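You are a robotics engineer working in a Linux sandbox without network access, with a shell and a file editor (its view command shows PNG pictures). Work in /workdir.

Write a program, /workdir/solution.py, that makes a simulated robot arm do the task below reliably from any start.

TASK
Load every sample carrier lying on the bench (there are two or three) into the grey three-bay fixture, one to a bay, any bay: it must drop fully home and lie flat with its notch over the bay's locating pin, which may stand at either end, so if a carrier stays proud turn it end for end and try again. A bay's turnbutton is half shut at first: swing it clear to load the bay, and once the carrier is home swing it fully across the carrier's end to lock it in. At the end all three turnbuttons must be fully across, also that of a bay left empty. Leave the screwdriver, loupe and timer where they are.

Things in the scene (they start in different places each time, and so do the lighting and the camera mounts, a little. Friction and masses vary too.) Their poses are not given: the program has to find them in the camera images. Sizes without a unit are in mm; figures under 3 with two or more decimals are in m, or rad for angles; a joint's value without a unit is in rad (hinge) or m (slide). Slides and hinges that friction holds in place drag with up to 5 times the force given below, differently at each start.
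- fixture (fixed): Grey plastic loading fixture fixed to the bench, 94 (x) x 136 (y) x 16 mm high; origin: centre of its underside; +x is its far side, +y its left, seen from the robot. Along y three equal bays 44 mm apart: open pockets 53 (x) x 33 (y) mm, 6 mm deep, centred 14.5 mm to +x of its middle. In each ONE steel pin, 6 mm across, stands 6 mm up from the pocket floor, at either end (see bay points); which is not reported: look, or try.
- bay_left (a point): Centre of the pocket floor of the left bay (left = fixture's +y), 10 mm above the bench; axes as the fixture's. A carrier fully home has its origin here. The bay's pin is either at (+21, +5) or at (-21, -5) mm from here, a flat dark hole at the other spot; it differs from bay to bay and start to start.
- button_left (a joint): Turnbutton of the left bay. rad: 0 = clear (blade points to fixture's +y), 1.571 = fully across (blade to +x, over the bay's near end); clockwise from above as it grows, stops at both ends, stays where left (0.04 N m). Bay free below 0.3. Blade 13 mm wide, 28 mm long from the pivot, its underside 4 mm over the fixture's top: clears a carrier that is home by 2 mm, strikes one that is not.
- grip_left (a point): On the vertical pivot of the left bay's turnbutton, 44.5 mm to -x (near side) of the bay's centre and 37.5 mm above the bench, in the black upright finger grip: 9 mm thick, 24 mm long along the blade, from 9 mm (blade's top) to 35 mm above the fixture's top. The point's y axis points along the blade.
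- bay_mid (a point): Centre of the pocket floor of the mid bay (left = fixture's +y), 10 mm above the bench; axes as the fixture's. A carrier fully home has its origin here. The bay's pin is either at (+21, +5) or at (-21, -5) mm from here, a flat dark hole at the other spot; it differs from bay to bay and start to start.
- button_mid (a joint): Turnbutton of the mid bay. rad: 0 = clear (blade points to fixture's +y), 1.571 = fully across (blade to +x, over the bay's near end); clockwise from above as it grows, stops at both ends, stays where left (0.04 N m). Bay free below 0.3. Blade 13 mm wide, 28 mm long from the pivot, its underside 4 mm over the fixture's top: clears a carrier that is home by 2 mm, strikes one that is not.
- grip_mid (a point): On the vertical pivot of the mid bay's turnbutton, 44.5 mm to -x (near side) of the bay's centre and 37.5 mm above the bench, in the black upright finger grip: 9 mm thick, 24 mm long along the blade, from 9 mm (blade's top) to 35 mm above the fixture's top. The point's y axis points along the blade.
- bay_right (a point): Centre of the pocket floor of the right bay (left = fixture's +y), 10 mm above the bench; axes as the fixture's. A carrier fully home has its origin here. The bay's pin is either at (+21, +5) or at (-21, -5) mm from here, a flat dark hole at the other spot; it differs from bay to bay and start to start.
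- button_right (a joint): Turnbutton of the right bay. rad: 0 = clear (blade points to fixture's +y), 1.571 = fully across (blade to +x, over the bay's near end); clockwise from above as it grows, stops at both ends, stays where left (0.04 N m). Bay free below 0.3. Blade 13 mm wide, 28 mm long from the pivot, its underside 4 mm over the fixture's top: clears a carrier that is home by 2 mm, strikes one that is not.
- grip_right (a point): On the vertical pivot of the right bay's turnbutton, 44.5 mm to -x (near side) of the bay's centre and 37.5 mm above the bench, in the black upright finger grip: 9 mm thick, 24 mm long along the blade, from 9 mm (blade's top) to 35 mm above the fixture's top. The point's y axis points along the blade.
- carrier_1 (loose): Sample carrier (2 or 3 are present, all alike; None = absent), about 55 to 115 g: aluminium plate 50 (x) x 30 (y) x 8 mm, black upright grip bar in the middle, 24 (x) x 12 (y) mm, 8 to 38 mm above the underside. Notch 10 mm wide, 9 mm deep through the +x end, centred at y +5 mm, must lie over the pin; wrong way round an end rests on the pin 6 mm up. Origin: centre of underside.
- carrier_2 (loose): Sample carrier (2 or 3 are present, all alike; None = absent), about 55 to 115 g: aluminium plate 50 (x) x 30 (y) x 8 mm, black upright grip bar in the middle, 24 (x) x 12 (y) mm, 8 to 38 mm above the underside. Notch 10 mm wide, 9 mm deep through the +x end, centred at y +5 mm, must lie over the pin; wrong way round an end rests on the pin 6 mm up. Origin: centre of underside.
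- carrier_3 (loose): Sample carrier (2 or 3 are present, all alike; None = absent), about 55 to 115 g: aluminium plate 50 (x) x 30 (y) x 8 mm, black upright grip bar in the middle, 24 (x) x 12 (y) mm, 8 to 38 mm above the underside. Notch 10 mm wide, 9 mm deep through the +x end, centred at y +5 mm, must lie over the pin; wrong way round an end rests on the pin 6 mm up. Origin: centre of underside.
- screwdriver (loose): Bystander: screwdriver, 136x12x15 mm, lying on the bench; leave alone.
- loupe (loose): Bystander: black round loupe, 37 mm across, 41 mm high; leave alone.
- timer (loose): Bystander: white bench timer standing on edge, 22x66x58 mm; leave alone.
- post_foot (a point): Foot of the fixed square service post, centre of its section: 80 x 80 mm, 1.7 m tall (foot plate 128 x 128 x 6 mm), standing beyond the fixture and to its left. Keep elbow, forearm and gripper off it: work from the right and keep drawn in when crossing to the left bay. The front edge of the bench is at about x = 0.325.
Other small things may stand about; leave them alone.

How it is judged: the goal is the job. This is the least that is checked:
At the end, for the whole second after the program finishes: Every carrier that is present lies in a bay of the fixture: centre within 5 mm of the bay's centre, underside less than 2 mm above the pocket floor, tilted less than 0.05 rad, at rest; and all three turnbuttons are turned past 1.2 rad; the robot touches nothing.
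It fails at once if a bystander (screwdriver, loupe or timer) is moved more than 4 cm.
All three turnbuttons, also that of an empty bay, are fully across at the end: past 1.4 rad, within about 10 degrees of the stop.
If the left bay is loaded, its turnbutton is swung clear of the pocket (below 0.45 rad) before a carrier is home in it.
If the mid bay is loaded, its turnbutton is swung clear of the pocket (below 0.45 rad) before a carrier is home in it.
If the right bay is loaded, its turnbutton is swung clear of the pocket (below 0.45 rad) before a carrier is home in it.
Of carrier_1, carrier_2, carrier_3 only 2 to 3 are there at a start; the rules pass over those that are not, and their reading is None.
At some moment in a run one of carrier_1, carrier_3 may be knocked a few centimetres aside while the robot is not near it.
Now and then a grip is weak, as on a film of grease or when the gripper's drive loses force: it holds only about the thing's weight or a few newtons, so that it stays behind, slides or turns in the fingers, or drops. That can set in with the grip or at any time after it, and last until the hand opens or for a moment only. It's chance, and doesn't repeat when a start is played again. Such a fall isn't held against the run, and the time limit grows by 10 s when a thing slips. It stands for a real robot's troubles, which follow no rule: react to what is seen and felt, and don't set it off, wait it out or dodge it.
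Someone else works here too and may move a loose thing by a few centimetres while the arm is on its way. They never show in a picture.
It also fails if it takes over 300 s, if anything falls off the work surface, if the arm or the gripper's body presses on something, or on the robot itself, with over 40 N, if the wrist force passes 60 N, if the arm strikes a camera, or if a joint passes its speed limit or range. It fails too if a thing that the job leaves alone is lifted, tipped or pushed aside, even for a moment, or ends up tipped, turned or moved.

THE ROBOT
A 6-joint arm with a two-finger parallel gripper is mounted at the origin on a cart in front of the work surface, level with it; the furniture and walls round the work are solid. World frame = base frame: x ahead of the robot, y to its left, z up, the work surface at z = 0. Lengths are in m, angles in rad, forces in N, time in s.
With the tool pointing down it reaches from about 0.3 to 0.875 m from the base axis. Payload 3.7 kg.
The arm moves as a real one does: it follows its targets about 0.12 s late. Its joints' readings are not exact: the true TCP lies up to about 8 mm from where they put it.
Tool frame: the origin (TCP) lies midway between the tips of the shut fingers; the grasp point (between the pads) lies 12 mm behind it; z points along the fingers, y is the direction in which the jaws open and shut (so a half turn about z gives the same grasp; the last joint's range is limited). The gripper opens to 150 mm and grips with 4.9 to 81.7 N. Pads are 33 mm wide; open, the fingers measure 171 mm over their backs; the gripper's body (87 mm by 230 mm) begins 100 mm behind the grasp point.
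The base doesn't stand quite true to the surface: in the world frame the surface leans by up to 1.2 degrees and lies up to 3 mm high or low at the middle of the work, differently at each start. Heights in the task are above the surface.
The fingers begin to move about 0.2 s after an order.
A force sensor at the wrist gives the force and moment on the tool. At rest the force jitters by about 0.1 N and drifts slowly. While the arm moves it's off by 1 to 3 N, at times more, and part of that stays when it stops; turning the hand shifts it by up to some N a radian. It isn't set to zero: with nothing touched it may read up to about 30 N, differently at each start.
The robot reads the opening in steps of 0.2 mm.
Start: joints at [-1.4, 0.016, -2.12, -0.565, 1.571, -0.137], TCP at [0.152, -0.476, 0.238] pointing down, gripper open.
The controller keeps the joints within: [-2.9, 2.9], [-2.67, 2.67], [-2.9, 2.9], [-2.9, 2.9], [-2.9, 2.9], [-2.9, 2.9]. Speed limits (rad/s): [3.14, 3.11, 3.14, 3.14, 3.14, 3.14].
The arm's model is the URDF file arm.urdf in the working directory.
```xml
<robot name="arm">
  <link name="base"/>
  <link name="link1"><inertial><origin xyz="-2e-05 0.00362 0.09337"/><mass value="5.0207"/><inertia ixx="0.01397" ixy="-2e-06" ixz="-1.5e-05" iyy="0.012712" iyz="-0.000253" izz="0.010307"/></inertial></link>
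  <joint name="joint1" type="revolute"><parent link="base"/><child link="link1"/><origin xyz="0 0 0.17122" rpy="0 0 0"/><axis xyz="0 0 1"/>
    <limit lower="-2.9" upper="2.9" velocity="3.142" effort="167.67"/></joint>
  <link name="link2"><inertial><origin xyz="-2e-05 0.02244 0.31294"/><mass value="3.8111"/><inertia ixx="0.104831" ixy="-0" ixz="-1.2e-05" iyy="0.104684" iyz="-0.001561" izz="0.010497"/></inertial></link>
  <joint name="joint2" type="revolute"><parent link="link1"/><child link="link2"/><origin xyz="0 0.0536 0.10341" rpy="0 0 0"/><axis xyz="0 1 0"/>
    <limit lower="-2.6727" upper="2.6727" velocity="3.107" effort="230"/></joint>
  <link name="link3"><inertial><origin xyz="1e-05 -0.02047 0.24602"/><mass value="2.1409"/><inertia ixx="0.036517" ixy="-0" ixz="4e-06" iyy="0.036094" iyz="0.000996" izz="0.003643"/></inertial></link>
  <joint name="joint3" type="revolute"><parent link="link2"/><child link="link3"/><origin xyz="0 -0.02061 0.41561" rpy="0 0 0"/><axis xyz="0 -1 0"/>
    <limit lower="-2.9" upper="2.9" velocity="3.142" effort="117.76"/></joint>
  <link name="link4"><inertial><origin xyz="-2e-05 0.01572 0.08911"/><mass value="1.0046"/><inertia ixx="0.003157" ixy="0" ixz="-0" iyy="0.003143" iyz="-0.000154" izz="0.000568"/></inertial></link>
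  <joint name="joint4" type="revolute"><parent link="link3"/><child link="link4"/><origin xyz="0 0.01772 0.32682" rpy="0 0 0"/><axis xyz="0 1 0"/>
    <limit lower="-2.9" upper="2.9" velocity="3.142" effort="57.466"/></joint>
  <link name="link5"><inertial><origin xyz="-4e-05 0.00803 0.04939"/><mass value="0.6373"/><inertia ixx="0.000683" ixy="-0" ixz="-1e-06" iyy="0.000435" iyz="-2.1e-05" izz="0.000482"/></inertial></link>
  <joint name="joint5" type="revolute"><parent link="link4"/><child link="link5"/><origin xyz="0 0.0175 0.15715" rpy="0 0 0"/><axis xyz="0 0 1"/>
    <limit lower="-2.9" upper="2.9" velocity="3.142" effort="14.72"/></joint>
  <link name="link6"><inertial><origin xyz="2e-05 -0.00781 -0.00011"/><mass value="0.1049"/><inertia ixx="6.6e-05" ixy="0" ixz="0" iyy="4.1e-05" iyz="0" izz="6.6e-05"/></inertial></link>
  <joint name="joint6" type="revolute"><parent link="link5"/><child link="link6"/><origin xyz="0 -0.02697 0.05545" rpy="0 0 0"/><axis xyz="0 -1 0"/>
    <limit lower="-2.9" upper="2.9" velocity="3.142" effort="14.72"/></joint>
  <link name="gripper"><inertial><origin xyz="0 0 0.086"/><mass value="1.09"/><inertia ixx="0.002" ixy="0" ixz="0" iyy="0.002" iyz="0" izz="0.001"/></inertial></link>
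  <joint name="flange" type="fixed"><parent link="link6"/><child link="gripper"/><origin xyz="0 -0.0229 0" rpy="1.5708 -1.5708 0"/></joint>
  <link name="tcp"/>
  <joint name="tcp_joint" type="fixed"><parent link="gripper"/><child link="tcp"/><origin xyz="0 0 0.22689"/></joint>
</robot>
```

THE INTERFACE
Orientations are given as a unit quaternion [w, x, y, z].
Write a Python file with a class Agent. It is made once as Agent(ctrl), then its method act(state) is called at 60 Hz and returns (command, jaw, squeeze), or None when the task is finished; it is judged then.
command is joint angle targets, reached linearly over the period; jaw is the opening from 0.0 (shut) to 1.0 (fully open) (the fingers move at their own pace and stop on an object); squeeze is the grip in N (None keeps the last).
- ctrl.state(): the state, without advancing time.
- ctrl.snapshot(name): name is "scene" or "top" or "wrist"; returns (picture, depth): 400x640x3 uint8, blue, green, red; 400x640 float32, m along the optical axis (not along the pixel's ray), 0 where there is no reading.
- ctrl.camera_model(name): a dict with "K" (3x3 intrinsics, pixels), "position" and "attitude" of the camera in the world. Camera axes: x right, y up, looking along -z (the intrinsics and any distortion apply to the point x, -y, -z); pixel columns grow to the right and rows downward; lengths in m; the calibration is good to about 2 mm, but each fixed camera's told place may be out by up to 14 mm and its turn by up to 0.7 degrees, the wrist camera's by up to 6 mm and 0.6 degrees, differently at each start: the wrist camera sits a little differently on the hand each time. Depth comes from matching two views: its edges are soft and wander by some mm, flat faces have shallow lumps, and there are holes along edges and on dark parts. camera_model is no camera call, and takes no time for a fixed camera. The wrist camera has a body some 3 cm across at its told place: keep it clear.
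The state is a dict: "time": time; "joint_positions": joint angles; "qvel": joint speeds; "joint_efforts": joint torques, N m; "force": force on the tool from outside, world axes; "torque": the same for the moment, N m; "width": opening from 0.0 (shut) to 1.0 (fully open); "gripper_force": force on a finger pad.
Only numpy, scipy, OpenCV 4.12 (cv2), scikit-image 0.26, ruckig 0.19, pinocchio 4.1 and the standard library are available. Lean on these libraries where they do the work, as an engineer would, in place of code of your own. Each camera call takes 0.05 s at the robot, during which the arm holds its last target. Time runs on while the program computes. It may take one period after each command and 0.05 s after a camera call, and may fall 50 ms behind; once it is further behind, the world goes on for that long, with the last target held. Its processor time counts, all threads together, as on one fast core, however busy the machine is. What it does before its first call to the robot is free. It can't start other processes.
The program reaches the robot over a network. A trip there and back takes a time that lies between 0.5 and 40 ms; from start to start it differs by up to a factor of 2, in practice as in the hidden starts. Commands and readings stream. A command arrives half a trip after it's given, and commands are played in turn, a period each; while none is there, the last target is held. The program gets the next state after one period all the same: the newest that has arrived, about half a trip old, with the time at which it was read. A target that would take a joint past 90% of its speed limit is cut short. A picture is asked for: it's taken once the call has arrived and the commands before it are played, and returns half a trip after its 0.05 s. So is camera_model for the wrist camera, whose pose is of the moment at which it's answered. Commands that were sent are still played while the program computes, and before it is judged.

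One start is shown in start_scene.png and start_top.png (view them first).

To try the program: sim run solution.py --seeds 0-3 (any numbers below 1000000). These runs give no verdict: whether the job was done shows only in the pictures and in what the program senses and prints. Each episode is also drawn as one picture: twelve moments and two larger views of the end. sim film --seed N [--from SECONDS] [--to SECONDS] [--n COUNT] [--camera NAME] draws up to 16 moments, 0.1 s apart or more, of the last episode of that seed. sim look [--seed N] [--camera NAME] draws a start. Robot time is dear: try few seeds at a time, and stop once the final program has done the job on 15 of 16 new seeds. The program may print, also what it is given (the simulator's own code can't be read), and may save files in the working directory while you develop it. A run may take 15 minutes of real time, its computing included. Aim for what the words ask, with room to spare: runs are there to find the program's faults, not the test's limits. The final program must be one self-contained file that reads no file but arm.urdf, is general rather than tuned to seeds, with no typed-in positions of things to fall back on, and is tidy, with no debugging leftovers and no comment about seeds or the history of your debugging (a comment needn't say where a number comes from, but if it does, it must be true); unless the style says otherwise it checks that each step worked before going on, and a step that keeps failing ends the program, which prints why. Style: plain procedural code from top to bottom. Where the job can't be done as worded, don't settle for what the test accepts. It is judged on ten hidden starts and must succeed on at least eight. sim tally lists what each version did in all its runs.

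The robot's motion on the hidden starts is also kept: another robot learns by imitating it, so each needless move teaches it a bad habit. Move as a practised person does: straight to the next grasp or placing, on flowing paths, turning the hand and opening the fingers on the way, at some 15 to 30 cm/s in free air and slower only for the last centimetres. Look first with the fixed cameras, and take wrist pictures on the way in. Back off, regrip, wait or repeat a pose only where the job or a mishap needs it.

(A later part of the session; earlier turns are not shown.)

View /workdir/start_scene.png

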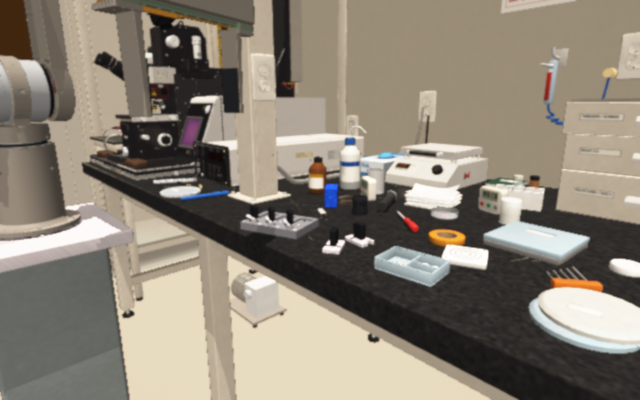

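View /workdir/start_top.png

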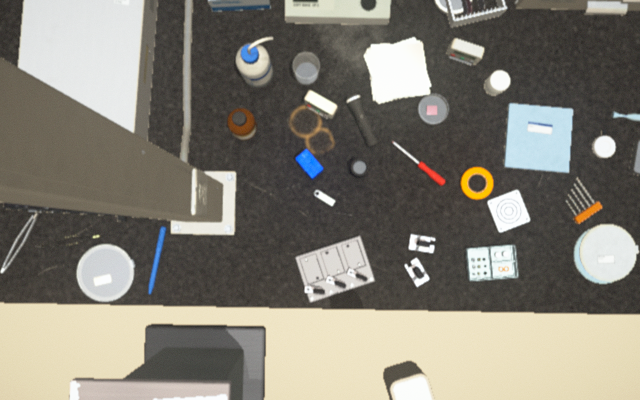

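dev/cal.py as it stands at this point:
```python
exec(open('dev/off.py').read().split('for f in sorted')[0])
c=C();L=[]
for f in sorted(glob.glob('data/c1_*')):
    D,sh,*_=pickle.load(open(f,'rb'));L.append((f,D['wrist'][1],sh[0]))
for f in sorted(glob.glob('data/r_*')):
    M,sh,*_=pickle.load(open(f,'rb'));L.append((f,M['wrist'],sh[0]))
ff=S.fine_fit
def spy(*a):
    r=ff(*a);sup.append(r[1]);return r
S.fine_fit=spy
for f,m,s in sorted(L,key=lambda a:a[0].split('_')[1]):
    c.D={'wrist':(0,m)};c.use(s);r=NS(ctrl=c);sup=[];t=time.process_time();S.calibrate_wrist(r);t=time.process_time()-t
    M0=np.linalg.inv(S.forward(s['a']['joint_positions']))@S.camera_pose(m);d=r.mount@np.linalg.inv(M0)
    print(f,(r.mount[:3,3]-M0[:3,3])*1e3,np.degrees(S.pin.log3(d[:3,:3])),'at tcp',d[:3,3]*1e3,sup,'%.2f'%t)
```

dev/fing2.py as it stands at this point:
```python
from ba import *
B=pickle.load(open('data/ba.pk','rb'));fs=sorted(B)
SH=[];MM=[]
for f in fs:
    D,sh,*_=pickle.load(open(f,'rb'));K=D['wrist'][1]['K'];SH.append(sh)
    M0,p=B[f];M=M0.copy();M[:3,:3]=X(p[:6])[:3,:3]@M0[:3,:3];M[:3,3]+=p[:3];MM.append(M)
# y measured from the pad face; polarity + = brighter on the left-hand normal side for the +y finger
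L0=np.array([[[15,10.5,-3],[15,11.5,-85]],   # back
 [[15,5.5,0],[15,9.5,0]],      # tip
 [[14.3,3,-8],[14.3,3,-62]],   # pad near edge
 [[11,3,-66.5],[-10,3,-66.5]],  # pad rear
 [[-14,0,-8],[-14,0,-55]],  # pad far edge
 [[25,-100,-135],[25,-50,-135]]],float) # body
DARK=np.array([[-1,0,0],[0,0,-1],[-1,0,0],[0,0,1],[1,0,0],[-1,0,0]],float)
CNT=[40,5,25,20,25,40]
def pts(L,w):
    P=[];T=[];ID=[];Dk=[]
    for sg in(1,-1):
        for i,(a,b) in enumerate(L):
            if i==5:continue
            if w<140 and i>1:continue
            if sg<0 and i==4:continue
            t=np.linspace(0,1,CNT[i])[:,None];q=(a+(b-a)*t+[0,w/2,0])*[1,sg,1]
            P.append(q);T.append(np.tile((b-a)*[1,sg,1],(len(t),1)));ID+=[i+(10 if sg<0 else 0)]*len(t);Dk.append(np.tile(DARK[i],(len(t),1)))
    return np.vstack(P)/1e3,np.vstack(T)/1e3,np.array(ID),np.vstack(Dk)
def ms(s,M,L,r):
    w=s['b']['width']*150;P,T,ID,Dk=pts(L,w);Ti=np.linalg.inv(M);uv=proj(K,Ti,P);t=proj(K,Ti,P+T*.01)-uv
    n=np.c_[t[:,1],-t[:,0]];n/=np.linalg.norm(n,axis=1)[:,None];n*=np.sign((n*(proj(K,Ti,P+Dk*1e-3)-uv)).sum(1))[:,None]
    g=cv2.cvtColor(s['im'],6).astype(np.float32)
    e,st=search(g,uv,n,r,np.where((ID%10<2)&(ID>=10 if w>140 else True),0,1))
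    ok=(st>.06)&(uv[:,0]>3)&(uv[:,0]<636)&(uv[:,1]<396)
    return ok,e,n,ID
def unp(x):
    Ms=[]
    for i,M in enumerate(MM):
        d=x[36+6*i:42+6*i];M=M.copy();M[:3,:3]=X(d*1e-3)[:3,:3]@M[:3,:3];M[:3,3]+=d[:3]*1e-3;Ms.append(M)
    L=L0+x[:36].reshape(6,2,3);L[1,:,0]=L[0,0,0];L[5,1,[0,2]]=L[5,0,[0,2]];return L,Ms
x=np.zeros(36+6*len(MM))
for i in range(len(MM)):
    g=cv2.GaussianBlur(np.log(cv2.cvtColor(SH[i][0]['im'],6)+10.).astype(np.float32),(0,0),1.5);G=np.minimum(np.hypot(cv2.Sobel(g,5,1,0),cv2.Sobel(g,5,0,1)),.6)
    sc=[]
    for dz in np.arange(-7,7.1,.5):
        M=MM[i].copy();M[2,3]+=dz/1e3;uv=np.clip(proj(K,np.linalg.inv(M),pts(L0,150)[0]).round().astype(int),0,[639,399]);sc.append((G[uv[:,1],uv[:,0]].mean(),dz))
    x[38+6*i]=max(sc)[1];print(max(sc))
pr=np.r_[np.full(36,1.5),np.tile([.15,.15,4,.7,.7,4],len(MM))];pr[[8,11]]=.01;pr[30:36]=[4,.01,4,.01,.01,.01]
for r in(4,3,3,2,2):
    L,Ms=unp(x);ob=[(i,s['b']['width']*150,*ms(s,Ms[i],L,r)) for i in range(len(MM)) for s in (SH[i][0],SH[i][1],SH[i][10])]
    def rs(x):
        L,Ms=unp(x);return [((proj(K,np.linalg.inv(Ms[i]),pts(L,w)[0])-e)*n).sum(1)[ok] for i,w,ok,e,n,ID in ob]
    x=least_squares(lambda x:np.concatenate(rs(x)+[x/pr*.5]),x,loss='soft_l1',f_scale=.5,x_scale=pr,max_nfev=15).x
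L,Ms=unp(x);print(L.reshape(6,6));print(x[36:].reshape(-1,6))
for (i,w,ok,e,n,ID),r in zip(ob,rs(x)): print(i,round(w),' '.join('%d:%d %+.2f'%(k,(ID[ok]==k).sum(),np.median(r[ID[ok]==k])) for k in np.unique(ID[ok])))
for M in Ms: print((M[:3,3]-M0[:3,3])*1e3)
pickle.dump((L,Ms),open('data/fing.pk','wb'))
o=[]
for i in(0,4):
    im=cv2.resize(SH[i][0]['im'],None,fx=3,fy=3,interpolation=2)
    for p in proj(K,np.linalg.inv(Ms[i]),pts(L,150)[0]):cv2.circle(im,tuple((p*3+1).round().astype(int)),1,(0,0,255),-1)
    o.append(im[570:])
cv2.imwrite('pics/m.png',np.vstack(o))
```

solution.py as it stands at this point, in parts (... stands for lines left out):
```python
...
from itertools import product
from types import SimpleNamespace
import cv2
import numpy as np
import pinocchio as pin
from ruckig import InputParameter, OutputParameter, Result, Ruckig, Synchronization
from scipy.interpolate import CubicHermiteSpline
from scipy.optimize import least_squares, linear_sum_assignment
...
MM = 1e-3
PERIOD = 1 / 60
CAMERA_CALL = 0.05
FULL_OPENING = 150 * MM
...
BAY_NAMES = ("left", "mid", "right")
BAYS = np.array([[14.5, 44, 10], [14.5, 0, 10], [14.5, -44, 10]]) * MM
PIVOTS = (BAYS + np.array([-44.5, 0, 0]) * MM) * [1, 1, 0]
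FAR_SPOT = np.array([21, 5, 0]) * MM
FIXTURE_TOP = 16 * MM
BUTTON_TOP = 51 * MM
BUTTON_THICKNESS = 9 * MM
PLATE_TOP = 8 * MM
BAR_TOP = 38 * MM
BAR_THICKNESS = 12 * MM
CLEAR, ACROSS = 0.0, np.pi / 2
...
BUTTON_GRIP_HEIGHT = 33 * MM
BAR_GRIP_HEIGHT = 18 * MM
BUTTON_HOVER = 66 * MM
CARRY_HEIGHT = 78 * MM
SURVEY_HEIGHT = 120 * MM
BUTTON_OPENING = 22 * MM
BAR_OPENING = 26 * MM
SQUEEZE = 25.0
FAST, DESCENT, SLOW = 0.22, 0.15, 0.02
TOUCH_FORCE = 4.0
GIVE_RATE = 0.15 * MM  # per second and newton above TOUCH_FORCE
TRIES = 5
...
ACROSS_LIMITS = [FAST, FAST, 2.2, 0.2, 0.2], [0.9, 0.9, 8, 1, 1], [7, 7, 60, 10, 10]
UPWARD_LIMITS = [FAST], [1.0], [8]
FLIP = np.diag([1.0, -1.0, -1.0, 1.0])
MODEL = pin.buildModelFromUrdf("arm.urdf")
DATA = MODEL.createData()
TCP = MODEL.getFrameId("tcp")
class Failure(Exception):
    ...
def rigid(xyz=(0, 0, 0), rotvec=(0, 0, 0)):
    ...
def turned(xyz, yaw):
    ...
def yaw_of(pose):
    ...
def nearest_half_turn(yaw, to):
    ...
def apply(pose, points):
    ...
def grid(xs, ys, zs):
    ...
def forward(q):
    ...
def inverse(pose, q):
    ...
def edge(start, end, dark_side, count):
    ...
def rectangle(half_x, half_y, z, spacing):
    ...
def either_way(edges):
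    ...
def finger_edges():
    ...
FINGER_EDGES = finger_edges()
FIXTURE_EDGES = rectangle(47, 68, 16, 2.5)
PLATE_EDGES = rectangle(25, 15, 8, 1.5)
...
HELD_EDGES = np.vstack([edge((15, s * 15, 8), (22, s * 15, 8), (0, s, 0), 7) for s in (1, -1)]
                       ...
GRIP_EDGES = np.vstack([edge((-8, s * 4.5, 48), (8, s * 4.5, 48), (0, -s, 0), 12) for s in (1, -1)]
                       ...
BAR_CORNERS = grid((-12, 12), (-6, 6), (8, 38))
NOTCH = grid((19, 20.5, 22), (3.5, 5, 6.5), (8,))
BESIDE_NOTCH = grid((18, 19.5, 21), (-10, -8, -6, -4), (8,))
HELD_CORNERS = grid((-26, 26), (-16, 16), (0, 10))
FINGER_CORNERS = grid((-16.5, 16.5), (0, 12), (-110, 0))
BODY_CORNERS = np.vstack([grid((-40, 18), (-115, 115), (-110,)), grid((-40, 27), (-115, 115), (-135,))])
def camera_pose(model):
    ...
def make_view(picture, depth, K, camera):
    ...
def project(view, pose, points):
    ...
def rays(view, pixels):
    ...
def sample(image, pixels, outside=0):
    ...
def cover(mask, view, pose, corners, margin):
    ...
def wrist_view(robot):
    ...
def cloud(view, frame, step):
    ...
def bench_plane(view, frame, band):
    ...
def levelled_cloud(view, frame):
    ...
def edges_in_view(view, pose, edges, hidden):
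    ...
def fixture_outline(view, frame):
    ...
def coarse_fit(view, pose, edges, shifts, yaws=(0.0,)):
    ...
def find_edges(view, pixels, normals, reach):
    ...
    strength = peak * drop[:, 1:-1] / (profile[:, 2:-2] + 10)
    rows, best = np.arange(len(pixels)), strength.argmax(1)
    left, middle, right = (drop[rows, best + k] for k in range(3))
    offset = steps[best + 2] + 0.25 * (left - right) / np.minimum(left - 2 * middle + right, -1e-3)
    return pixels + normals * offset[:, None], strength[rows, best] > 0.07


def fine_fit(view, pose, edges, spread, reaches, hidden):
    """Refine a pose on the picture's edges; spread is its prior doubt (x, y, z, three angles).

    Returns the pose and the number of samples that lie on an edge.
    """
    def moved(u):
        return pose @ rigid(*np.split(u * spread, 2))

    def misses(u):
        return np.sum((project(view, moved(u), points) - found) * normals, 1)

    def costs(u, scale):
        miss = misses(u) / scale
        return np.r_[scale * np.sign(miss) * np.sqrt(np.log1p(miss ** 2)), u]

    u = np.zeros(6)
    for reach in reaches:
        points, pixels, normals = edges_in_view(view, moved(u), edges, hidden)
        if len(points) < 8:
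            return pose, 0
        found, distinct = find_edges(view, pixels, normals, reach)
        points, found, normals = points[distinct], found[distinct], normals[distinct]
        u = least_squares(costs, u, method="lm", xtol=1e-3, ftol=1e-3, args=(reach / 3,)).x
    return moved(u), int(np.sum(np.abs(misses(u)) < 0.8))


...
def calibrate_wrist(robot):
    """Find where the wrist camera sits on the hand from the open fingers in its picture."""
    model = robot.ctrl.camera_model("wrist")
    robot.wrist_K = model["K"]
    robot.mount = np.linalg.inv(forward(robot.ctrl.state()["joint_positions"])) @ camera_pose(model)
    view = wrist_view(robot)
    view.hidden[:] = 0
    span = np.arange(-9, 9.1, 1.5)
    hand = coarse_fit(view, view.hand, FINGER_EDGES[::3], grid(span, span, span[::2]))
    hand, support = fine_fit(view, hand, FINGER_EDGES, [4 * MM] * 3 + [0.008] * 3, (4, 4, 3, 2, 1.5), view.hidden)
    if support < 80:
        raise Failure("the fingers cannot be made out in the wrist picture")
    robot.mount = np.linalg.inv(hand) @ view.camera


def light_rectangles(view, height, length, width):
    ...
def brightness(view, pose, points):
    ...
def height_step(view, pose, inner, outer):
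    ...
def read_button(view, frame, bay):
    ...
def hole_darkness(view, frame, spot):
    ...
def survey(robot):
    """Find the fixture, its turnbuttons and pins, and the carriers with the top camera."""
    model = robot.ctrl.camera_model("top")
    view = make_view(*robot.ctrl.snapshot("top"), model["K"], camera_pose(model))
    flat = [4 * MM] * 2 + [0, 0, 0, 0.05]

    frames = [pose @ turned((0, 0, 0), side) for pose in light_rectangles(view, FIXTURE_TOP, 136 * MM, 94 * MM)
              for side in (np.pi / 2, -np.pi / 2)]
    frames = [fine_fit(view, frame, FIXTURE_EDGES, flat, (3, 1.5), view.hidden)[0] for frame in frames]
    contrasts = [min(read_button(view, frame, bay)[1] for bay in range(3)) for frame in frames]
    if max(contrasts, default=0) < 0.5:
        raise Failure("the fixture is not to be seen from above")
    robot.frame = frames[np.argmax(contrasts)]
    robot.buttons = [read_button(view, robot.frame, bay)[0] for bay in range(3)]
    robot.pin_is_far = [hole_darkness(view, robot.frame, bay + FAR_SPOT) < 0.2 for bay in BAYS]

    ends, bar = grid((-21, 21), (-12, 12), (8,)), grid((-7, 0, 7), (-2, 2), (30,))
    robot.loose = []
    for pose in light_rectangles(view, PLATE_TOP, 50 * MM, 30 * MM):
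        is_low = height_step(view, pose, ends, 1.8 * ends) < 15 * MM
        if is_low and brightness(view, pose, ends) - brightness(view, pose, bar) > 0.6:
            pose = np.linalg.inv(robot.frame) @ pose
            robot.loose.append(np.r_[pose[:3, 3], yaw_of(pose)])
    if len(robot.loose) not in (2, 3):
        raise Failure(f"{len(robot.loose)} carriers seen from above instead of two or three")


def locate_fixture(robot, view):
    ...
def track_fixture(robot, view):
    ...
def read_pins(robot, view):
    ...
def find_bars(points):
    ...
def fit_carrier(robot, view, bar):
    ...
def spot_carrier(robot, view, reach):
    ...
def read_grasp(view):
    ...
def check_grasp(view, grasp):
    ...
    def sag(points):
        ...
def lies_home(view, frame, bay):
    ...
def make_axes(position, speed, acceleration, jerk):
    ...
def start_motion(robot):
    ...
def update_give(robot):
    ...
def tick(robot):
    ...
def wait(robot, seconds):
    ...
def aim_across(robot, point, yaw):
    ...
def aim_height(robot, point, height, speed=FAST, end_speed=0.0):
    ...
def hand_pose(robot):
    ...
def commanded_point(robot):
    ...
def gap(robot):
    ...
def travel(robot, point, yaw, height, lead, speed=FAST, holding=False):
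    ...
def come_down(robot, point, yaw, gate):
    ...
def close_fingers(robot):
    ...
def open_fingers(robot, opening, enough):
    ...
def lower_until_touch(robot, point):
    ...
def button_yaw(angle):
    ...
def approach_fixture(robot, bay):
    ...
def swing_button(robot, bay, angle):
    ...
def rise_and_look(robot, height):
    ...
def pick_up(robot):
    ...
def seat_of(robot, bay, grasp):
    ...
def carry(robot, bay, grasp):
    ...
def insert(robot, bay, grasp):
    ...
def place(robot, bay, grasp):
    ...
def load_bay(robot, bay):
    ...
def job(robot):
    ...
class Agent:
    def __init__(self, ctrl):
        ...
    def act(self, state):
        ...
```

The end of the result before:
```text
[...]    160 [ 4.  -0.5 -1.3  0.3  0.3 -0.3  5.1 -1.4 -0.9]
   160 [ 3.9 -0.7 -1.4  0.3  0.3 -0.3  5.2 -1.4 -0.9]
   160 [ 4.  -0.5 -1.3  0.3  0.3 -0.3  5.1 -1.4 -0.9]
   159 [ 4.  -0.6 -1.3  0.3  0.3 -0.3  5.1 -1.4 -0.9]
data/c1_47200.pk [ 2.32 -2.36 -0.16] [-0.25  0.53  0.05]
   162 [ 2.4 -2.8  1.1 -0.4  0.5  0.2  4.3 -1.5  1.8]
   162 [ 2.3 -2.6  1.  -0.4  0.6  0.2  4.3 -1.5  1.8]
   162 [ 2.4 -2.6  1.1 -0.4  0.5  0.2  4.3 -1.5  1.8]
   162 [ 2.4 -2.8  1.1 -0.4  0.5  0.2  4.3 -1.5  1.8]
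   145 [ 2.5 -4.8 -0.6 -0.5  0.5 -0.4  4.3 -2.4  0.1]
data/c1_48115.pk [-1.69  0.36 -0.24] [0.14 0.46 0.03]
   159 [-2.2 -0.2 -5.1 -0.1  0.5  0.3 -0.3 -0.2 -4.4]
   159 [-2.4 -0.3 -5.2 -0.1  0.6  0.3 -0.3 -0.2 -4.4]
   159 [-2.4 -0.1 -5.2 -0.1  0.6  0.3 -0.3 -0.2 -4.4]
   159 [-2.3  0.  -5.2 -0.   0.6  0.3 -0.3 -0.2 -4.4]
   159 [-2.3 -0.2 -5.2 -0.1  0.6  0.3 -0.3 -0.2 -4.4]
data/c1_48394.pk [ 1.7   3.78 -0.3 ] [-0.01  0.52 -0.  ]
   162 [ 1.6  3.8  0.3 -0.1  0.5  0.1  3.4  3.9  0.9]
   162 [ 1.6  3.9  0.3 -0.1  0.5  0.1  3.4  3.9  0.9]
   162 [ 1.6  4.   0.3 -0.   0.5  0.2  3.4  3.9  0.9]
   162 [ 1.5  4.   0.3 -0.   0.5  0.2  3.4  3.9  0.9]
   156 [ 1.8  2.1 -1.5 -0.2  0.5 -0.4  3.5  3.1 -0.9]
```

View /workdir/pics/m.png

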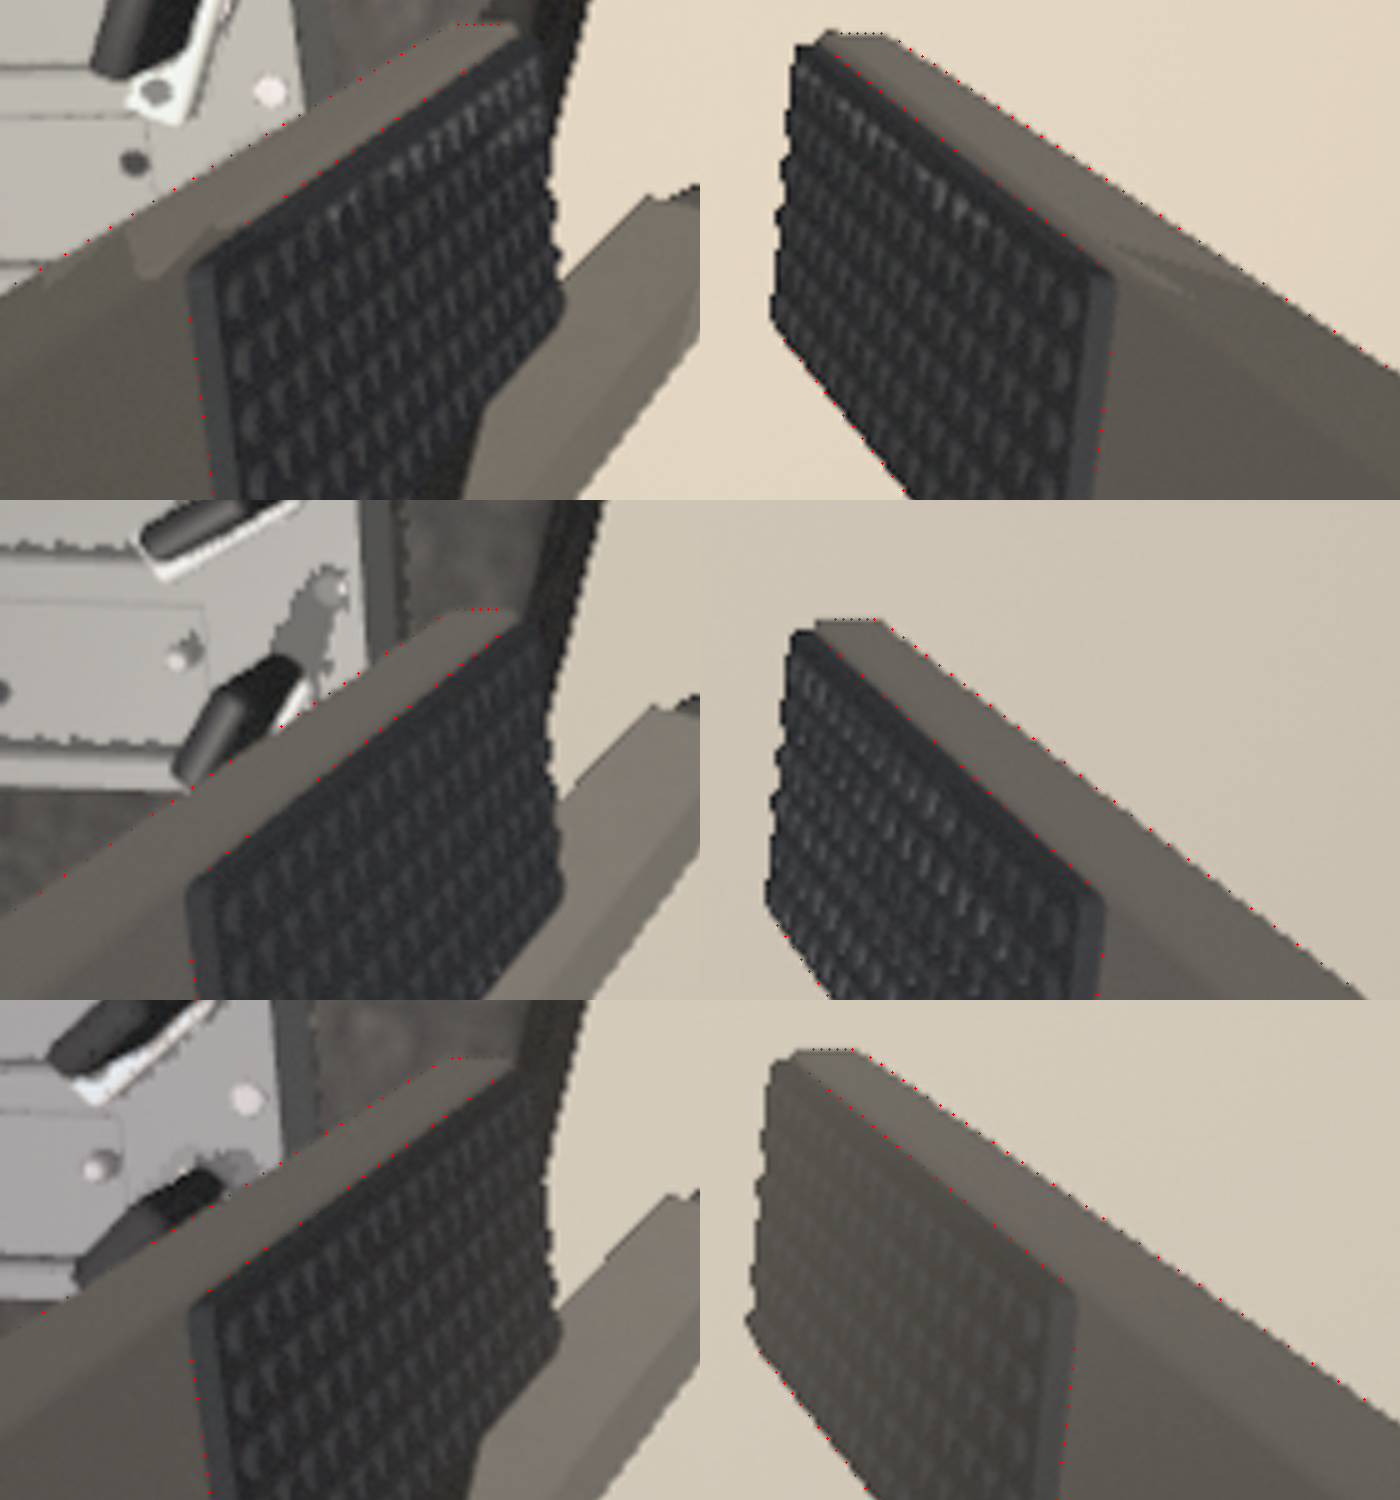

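```bash
cd /workdir; sed -i 's/x\[38+6\*i\]=max(sc)\[1\]/x[38+6*i]=[2.2,-2.5,-1.1,1.2,-4.9,.6][i]/' dev/fing2.py; python dev/fing2.py | sed -n '7,18p;19,36p' | cut -c1-130; python - <<'E'
exec(open('dev/ed.py').read())
block("    span = np.arange(-9, 9.1, 1.5)","    if support < 80",'''    span = np.arange(-9, 9.1, 1.5)
    starts = [coarse_fit(view, view.hand, FINGER_EDGES[::3], grid(span, span, (z,))) for z in range(-7, 6, 3)]
    fits = [fine_fit(view, start, FINGER_EDGES, [4 * MM] * 3 + [0.01] * 3, (3, 2, 1.5)) for start in starts]
    hand, support = max(fits, key=lambda fit: fit[1])
''')
rep("def fine_fit(view, pose, edges, spread, reaches, hidden):","def fine_fit(view, pose, edges, spread, reaches, hidden=None):")
rep("edges_in_view(view, moved(u), edges, hidden)","edges_in_view(view, moved(u), edges, view.hidden if hidden is None else hidden)")
s=s.replace("), view.hidden)","))")
save()
E
python dev/cal.py; cat > dev/v3.py <<'E'
exec(open('dev/off.py').read().split('for f in sorted')[0])
c=C();A=[]
def ov(s,v,pose,E,sl,k):
    im=cv2.resize((255*(s['im'][sl]/255.)**.7).astype(np.uint8),None,fx=k,fy=k,interpolation=2)
    for p in S.edges_in_view(v,pose,E,v.hidden)[1]:cv2.circle(im,tuple(((p-[sl[1].start,sl[0].start]+.5)*k-.5).round().astype(int)),1,(0,0,255),-1)
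    return im
for f in sorted(glob.glob('data/r_*')):
    M,sh,log,F=pickle.load(open(f,'rb'));top=[s for s in sh if s['name']=='top'][0];sh=[s for s in sh if s['name']=='wrist'];r=NS(ctrl=c);c.D={'wrist':(0,M['wrist']),'top':((top['im'],top['de']),M['top'])}
    c.use(sh[0]);S.calibrate_wrist(r);S.survey(r);c.use(sh[1]);S.locate_fixture(r,S.wrist_view(r));F0=r.frame;print(f,np.array(r.buttons))
    for s in sh[2:]:
        c.use(s);v=S.wrist_view(r);h=np.linalg.inv(F0)@v.hand
        if abs(h[1,3])>.07:continue
        if s['b']['width']<.1:S.cover(v.hidden,v,v.hand@S.FLIP@S.rigid((0,0,-.018)),S.HELD_CORNERS,3)
        fr,n=S.fine_fit(v,F0,S.fixture_outline(v,F0),[1e-3,1e-3,.5e-3,0,0,.002],(5,3,1.5));d=np.linalg.inv(F0)@fr;t='%.1f '%s['b']['time']+str(h[:3,3]*1e3)+' %.2f fix %d'%(S.yaw_of(h),n)+str(d[:3,3]*1e3)
        if h[0,3]<-.02 and h[2,3]<.06:
            b=int(round(1-h[1,3]/.044));p=F0@S.turned(S.PIVOTS[b],S.yaw_of(h));p,n=S.fine_fit(v,p,S.GRIP_EDGES,[2e-3,2e-3,0,0,0,.15],(6,3,1.5));q=np.linalg.inv(F0)@p
            t+=' grip %d'%n+str((q[:3,3]-S.PIVOTS[b])*1e3)+' %.2f'%(S.yaw_of(q)-S.yaw_of(h));A.append(ov(s,v,p,S.GRIP_EDGES,np.s_[200:310,280:344],5))
        print('  ',t)
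    print(np.array([S.read_button(v,F0,b)[0] for b in range(3)]))
cv2.imwrite('pics/m.png',np.vstack([np.hstack(A[i:i+6]) for i in (0,6,12)]))
E
python dev/v3.py
```

View /workdir/pics/m.png

```text
[[  15.39   10.16   -2.97   14.96   12.11  -85.02]
 [  15.39    5.5     0.     15.39    9.5    -0.  ]
 [  14.65    2.95   -8.01   14.09    3.29  -62.  ]
 [  10.99    2.33  -67.    -10.      2.42  -66.72]
 [ -14.99   -0.03   -7.99  -15.54    0.25  -54.99]
 [  25.   -100.   -135.     25.    -50.   -135.  ]]
[[ 0.06 -0.49  1.91 -1.37 -0.15  0.24]
 [ 0.08 -1.15 -2.82 -1.78  0.09 -5.46]
 [ 0.11 -1.05 -1.49 -2.07  0.12 -4.02]
 [ 0.05 -0.73  0.9  -2.77 -0.04  2.4 ]
 [-0.38 -0.49 -5.13 -2.31  0.25  5.1 ]
 [-0.15 -0.1   0.27 -0.53 -0.23  2.87]]
0 150 0:40 -0.14 1:5 +0.32 2:25 -0.05 3:20 -0.01 4:25 +0.07 10:38 +0.02 11:5 -0.29 12:25 -0.13 13:20 +0.03
0 30 0:27 -0.03 1:5 +1.48 10:40 -0.11 11:3 -0.20
0 12 0:40 +0.08 1:5 -0.10 10:40 +0.18 11:5 +0.59
1 150 0:40 +0.03 1:5 -0.37 2:25 +0.07 3:20 -0.07 4:25 -0.01 10:37 -0.00 11:5 +0.04 12:25 +0.05 13:20 +0.11
1 30 0:40 -0.15 1:5 +0.00 10:40 -0.22 11:5 +0.40
1 12 0:40 +0.04 1:5 +0.05 10:40 -0.01 11:5 +0.27
2 150 0:40 +0.00 1:5 +0.01 2:25 +0.01 3:19 -0.04 4:25 -0.04 10:40 +0.05 11:5 -0.02 12:25 +0.03 13:20 -0.02
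2 30 0:40 -0.14 1:5 -0.08 10:40 -0.16 11:5 -0.17
2 12 0:40 +0.04 1:5 +0.11 10:39 +0.02 11:5 -0.19
3 150 0:40 -0.01 1:5 -0.02 2:25 -0.05 3:20 -0.03 4:25 +0.05 10:40 -0.03 11:5 -0.36 12:25 -0.05 13:20 +0.03
3 30 0:40 -0.05 1:5 -0.38 10:40 +0.02 11:5 +0.04
3 12 0:40 +0.18 1:5 +0.25 10:40 +0.06 11:5 +0.15
4 150 0:40 +0.01 1:5 -0.13 2:25 +0.10 3:20 +0.00 4:25 +0.11 10:40 -0.00 11:5 -0.40 12:25 +0.01 13:20 -0.00
4 30 0:34 -0.21 1:5 -0.43 10:40 -0.12 11:5 -0.11
4 12 0:39 +0.02 1:5 +0.53 10:40 +0.03 11:5 +0.06
5 150 0:40 -0.03 1:5 +0.14 2:25 +0.06 3:20 -0.00 4:25 -0.05 10:40 +0.03 11:5 -0.07 12:25 -0.01 13:20 +0.01
5 30 0:40 -0.15 1:1 +2.49 10:40 -0.10 11:5 +0.09
5 12 0:40 +0.05 1:5 -0.28 10:40 +0.10 11:5 -0.20
data/c1_44142.pk [-1.07 -0.87  1.95] [-0.24  0.51  0.03] at tcp [ 0.78 -0.05  2.63] [159, 159, 159, 123, 120] 0.10
data/r_441423.pk [-1.09 -0.82  1.95] [-0.23  0.52  0.03] at tcp [ 0.78 -0.04  2.64] [159, 159, 159, 126, 113] 0.09
data/c1_44268.pk [-4.91 -1.52 -2.82] [ 0.15  0.4  -0.28] at tcp [-3.48 -1.7  -2.31] [127, 158, 158, 158, 148] 0.09
data/c1_44977.pk [ 4.02 -0.59 -1.33] [ 0.31  0.32 -0.27] at tcp [ 5.14 -1.37 -0.95] [145, 159, 159, 152, 148] 0.08
data/r_449777.pk [ 4.   -0.57 -1.29] [ 0.32  0.32 -0.27] at tcp [ 5.13 -1.37 -0.91] [145, 160, 160, 152, 148] 0.08
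data/c1_47200.pk [ 2.46 -2.65  1.09] [-0.38  0.5   0.19] at tcp [ 4.29 -1.52  1.77] [162, 162, 162, 162, 119] 0.09
data/r_472004.pk [ 2.42 -2.73  1.11] [-0.41  0.51  0.19] at tcp [ 4.28 -1.5   1.81] [162, 162, 162, 162, 124] 0.10
data/c1_48115.pk [-2.28 -0.07 -5.15] [-0.07  0.54  0.3 ] at tcp [-0.28 -0.21 -4.45] [115, 158, 159, 159, 159] 0.09
data/c1_48394.pk [1.61 3.92 0.3 ] [-0.06  0.48  0.15] at tcp [3.37 3.93 0.92] [90, 162, 162, 140, 128] 0.09
data/r_483945.pk [1.65 3.89 0.28] [-0.07  0.47  0.15] at tcp [3.37 3.94 0.9 ] [90, 162, 162, 141, 126] 0.09
data/r_441423.pk [0.64 0.42 0.84]
   2.6 [-30.98   0.67  37.07] -2.01 fix 73[-0.24  0.08 -0.03] grip 29[ 0.11  0.62 -0.  ] -0.02
   5.0 [-29.49 -43.66  35.67] -2.41 fix 0[ 0.  0. -0.] grip 29[0.82 0.61 0.  ] -0.03
   10.2 [  8.04 -10.99  78.67] -3.02 fix 92[-0.08  0.16 -0.38]
   10.8 [14.14 -1.56 46.07] -3.14 fix 93[-0.16 -0.08 -0.4 ]
   11.9 [14.43 -0.46 27.32] -3.14 fix 94[-0.04 -0.23 -0.38]
   15.7 [ 13.89 -56.88  77.64] -3.14 fix 83[-0.12 -0.09  0.06]
   16.3 [ 15.45 -44.08  45.17] -3.14 fix 84[-0.03 -0.25 -0.01]
   17.5 [ 15.43 -44.75  27.29] 3.14 fix 82[-0.12 -0.36  0.07]
   19.2 [-29.68 -43.74  36.01] -1.57 fix 35[-0.39 -0.   -0.05] grip 29[-0.33  0.79  0.  ] -0.01
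   22.5 [-31.32   0.01  36.13] -1.57 fix 107[-0.33 -0.11 -0.1 ] grip 29[-0.44  0.47 -0.  ] -0.01
   25.5 [-30.88  44.12  35.65] -2.23 fix 91[-0.07  0.23 -0.16] grip 30[ 0.41  0.6  -0.  ] 0.00
   27.5 [-28.12  44.01 109.01] 3.12 fix 73[ 0.01  0.76 -0.47]
[1.56 1.6  1.5 ]
data/r_449777.pk [0.52 1.   0.86]
   2.8 [-30.73   1.31  37.16] -2.56 fix 65[ 0.5  -0.26  0.05] grip 30[1.24 0.02 0.  ] -0.04
   5.5 [-29.62 -42.61  37.39] -2.44 fix 0[0. 0. 0.] grip 31[ 1.04  0.18 -0.  ] -0.02
   10.5 [ 18.9  -14.76  81.4 ] -3.04 fix 85[0.41 0.14 0.55]
   11.1 [15.93 -1.04 48.35] 3.13 fix 94[ 0.53 -0.55 -0.35]
   12.3 [16.01 -1.14 28.85] 3.13 fix 94[ 0.66 -0.75 -0.02]
   16.6 [ 23.51 -55.1   81.03] -0.03 fix 39[-0.56 -0.21  0.13]
   17.2 [ 14.23 -42.2   47.51] -0.01 fix 57[-0.14 -1.22  0.19]
   18.4 [ 13.49 -45.23  29.41] -0.01 fix 34[-0.   -1.28  0.3 ]
   20.2 [-30.65 -45.07  38.04] -1.58 fix 37[ 0.21 -0.    0.02] grip 33[-0.06  0.56  0.  ] -0.02
   23.4 [-30.54  -0.04  38.12] -1.59 fix 71[ 0.18 -0.    0.05] grip 30[-0.05  0.32  0.  ] -0.00
   26.5 [-31.39  44.1   36.84] -2.09 fix 92[ 0.35 -0.14 -0.03] grip 31[0.83 0.26 0.  ] -0.01
   28.6 [-29.75  45.6  110.38] 3.11 fix 74[0.76 0.04 0.02]
[1.58 1.58 1.58]
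data/r_472004.pk [0.84 0.64 0.48]
   2.7 [-30.3   44.32  35.75] -2.41 fix 92[-0.46 -0.62  0.79] grip 29[-0.14 -0.03  0.  ] -0.05
   5.2 [-30.89  -0.79  37.61] -2.20 fix 68[-0.03 -0.58  0.16] grip 29[0.1  0.46 0.  ] -0.04
   7.6 [-30.43 -44.01  37.36] -2.02 fix 20[0.09 0.   0.01] grip 29[-0.22  0.4  -0.  ] -0.03
   12.9 [ 7.2  33.04 83.5 ] -0.11 fix 67[-1.05 -0.98  0.56]
   13.4 [10.85 43.42 54.1 ] 0.01 fix 54[-1.28 -1.22  0.63]
   16.2 [ 9.4  43.42 82.38] -3.02 fix 80[-1.45 -0.48  0.44]
   16.8 [ 9.8  43.45 49.6 ] -3.14 fix 78[-0.61 -0.9   0.44]
   19.3 [13.33 44.45 82.38] -0.12 fix 55[-1.22 -0.98  0.51]
   19.9 [12.34 44.7  49.33] 0.01 fix 52[-1.09 -1.05  0.23]
   20.9 [11.99 42.97 36.72] 0.00 fix 47[-0.18 -1.38  0.66]
   25.2 [ 19.13 -12.52  79.7 ] -0.11 fix 69[-0.7  -1.05  0.9 ]
   25.8 [11.45 -0.46 45.81] 0.00 fix 67[ 0.61 -1.24  0.36]
   27.1 [11.58 -1.17 27.59] 0.01 fix 61[ 0.   -1.48  0.97]
   31.7 [ 14.59 -54.31  80.04] -3.02 fix 80[-0.6  -0.39  0.76]
   32.3 [ 13.84 -44.78  46.61] -3.14 fix 83[-0.62 -0.76  1.09]
   33.5 [ 13.73 -45.53  29.66] 3.14 fix 83[-0.5  -0.79  1.16]
   35.2 [-31.69 -44.63  38.39] -1.57 fix 37[-0.48 -0.    0.14] grip 30[-1.03  0.63  0.  ] -0.01
   38.5 [-31.28  -0.72  37.69] -1.57 fix 69[-0.87 -0.    0.7 ] grip 29[-1.28  0.41 -0.  ] -0.01
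   41.8 [-31.94  42.45  37.41] -1.57 fix 144[-1.16 -0.48  0.82] grip 33[-1.52  0.57  0.  ] 0.00
   44.2 [-30.97  43.69 111.48] 3.13 fix 76[-0.49 -0.24  0.1 ]
[1.58 1.66 1.66]
data/r_483945.pk [0.76 0.46 0.84]
   2.6 [-30.86  44.52  34.64] -2.35 fix 89[-0.26 -0.3   0.49] grip 23[0.03 0.53 0.  ] -0.02
   5.1 [-29.65   0.25  35.73] -2.03 fix 71[-0.54 -0.2   0.04] grip 30[-0.46  0.51  0.  ] -0.03
   7.6 [-30.72 -43.96  36.55] -2.43 fix 0[-0. -0.  0.] grip 22[-0.03  0.37  0.  ] -0.02
   12.6 [ 7.13 31.38 78.73] -3.10 fix 88[-0.47 -0.38  0.06]
   13.2 [14.41 42.72 45.79] 3.14 fix 84[-0.61 -0.48 -0.42]
   14.4 [15.17 43.43 27.15] -3.14 fix 79[-0.39 -0.73  0.23]
   18.4 [ 17.67 -17.99  78.91] -3.02 fix 92[-0.58 -0.41  0.34]
   18.9 [14.75 -0.33 45.26] -3.14 fix 93[-0.53 -0.52 -0.16]
   20.2 [15.58 -0.64 26.88] 3.14 fix 92[-0.58 -0.76  0.49]
   24.6 [  6.61 -56.58  78.25] -0.06 fix 45[-1.52 -0.68  0.48]
   25.1 [ 11.89 -43.93  45.65] -0.00 fix 57[-1.66 -1.09  0.86]
   26.4 [ 11.84 -45.25  28.18] 0.00 fix 32[-0.   -0.88  0.36]
   28.2 [-31.62 -44.79  36.84] -1.57 fix 36[-0.71  0.    0.12] grip 28[-1.34  0.46  0.  ] -0.02
   31.5 [-31.29   0.01  36.73] -1.57 fix 72[-0.94  0.    0.36] grip 31[-1.19  0.11  0.  ] -0.00
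   34.8 [-31.45  44.19  36.31] -1.57 fix 142[-0.8  -0.23  0.68] grip 28[-1.18  0.37  0.  ] -0.02
   37.1 [-31.85  44.44 109.63] 3.12 fix 69[-0.02 -0.1  -0.07]
[1.58 1.76 1.58]
```

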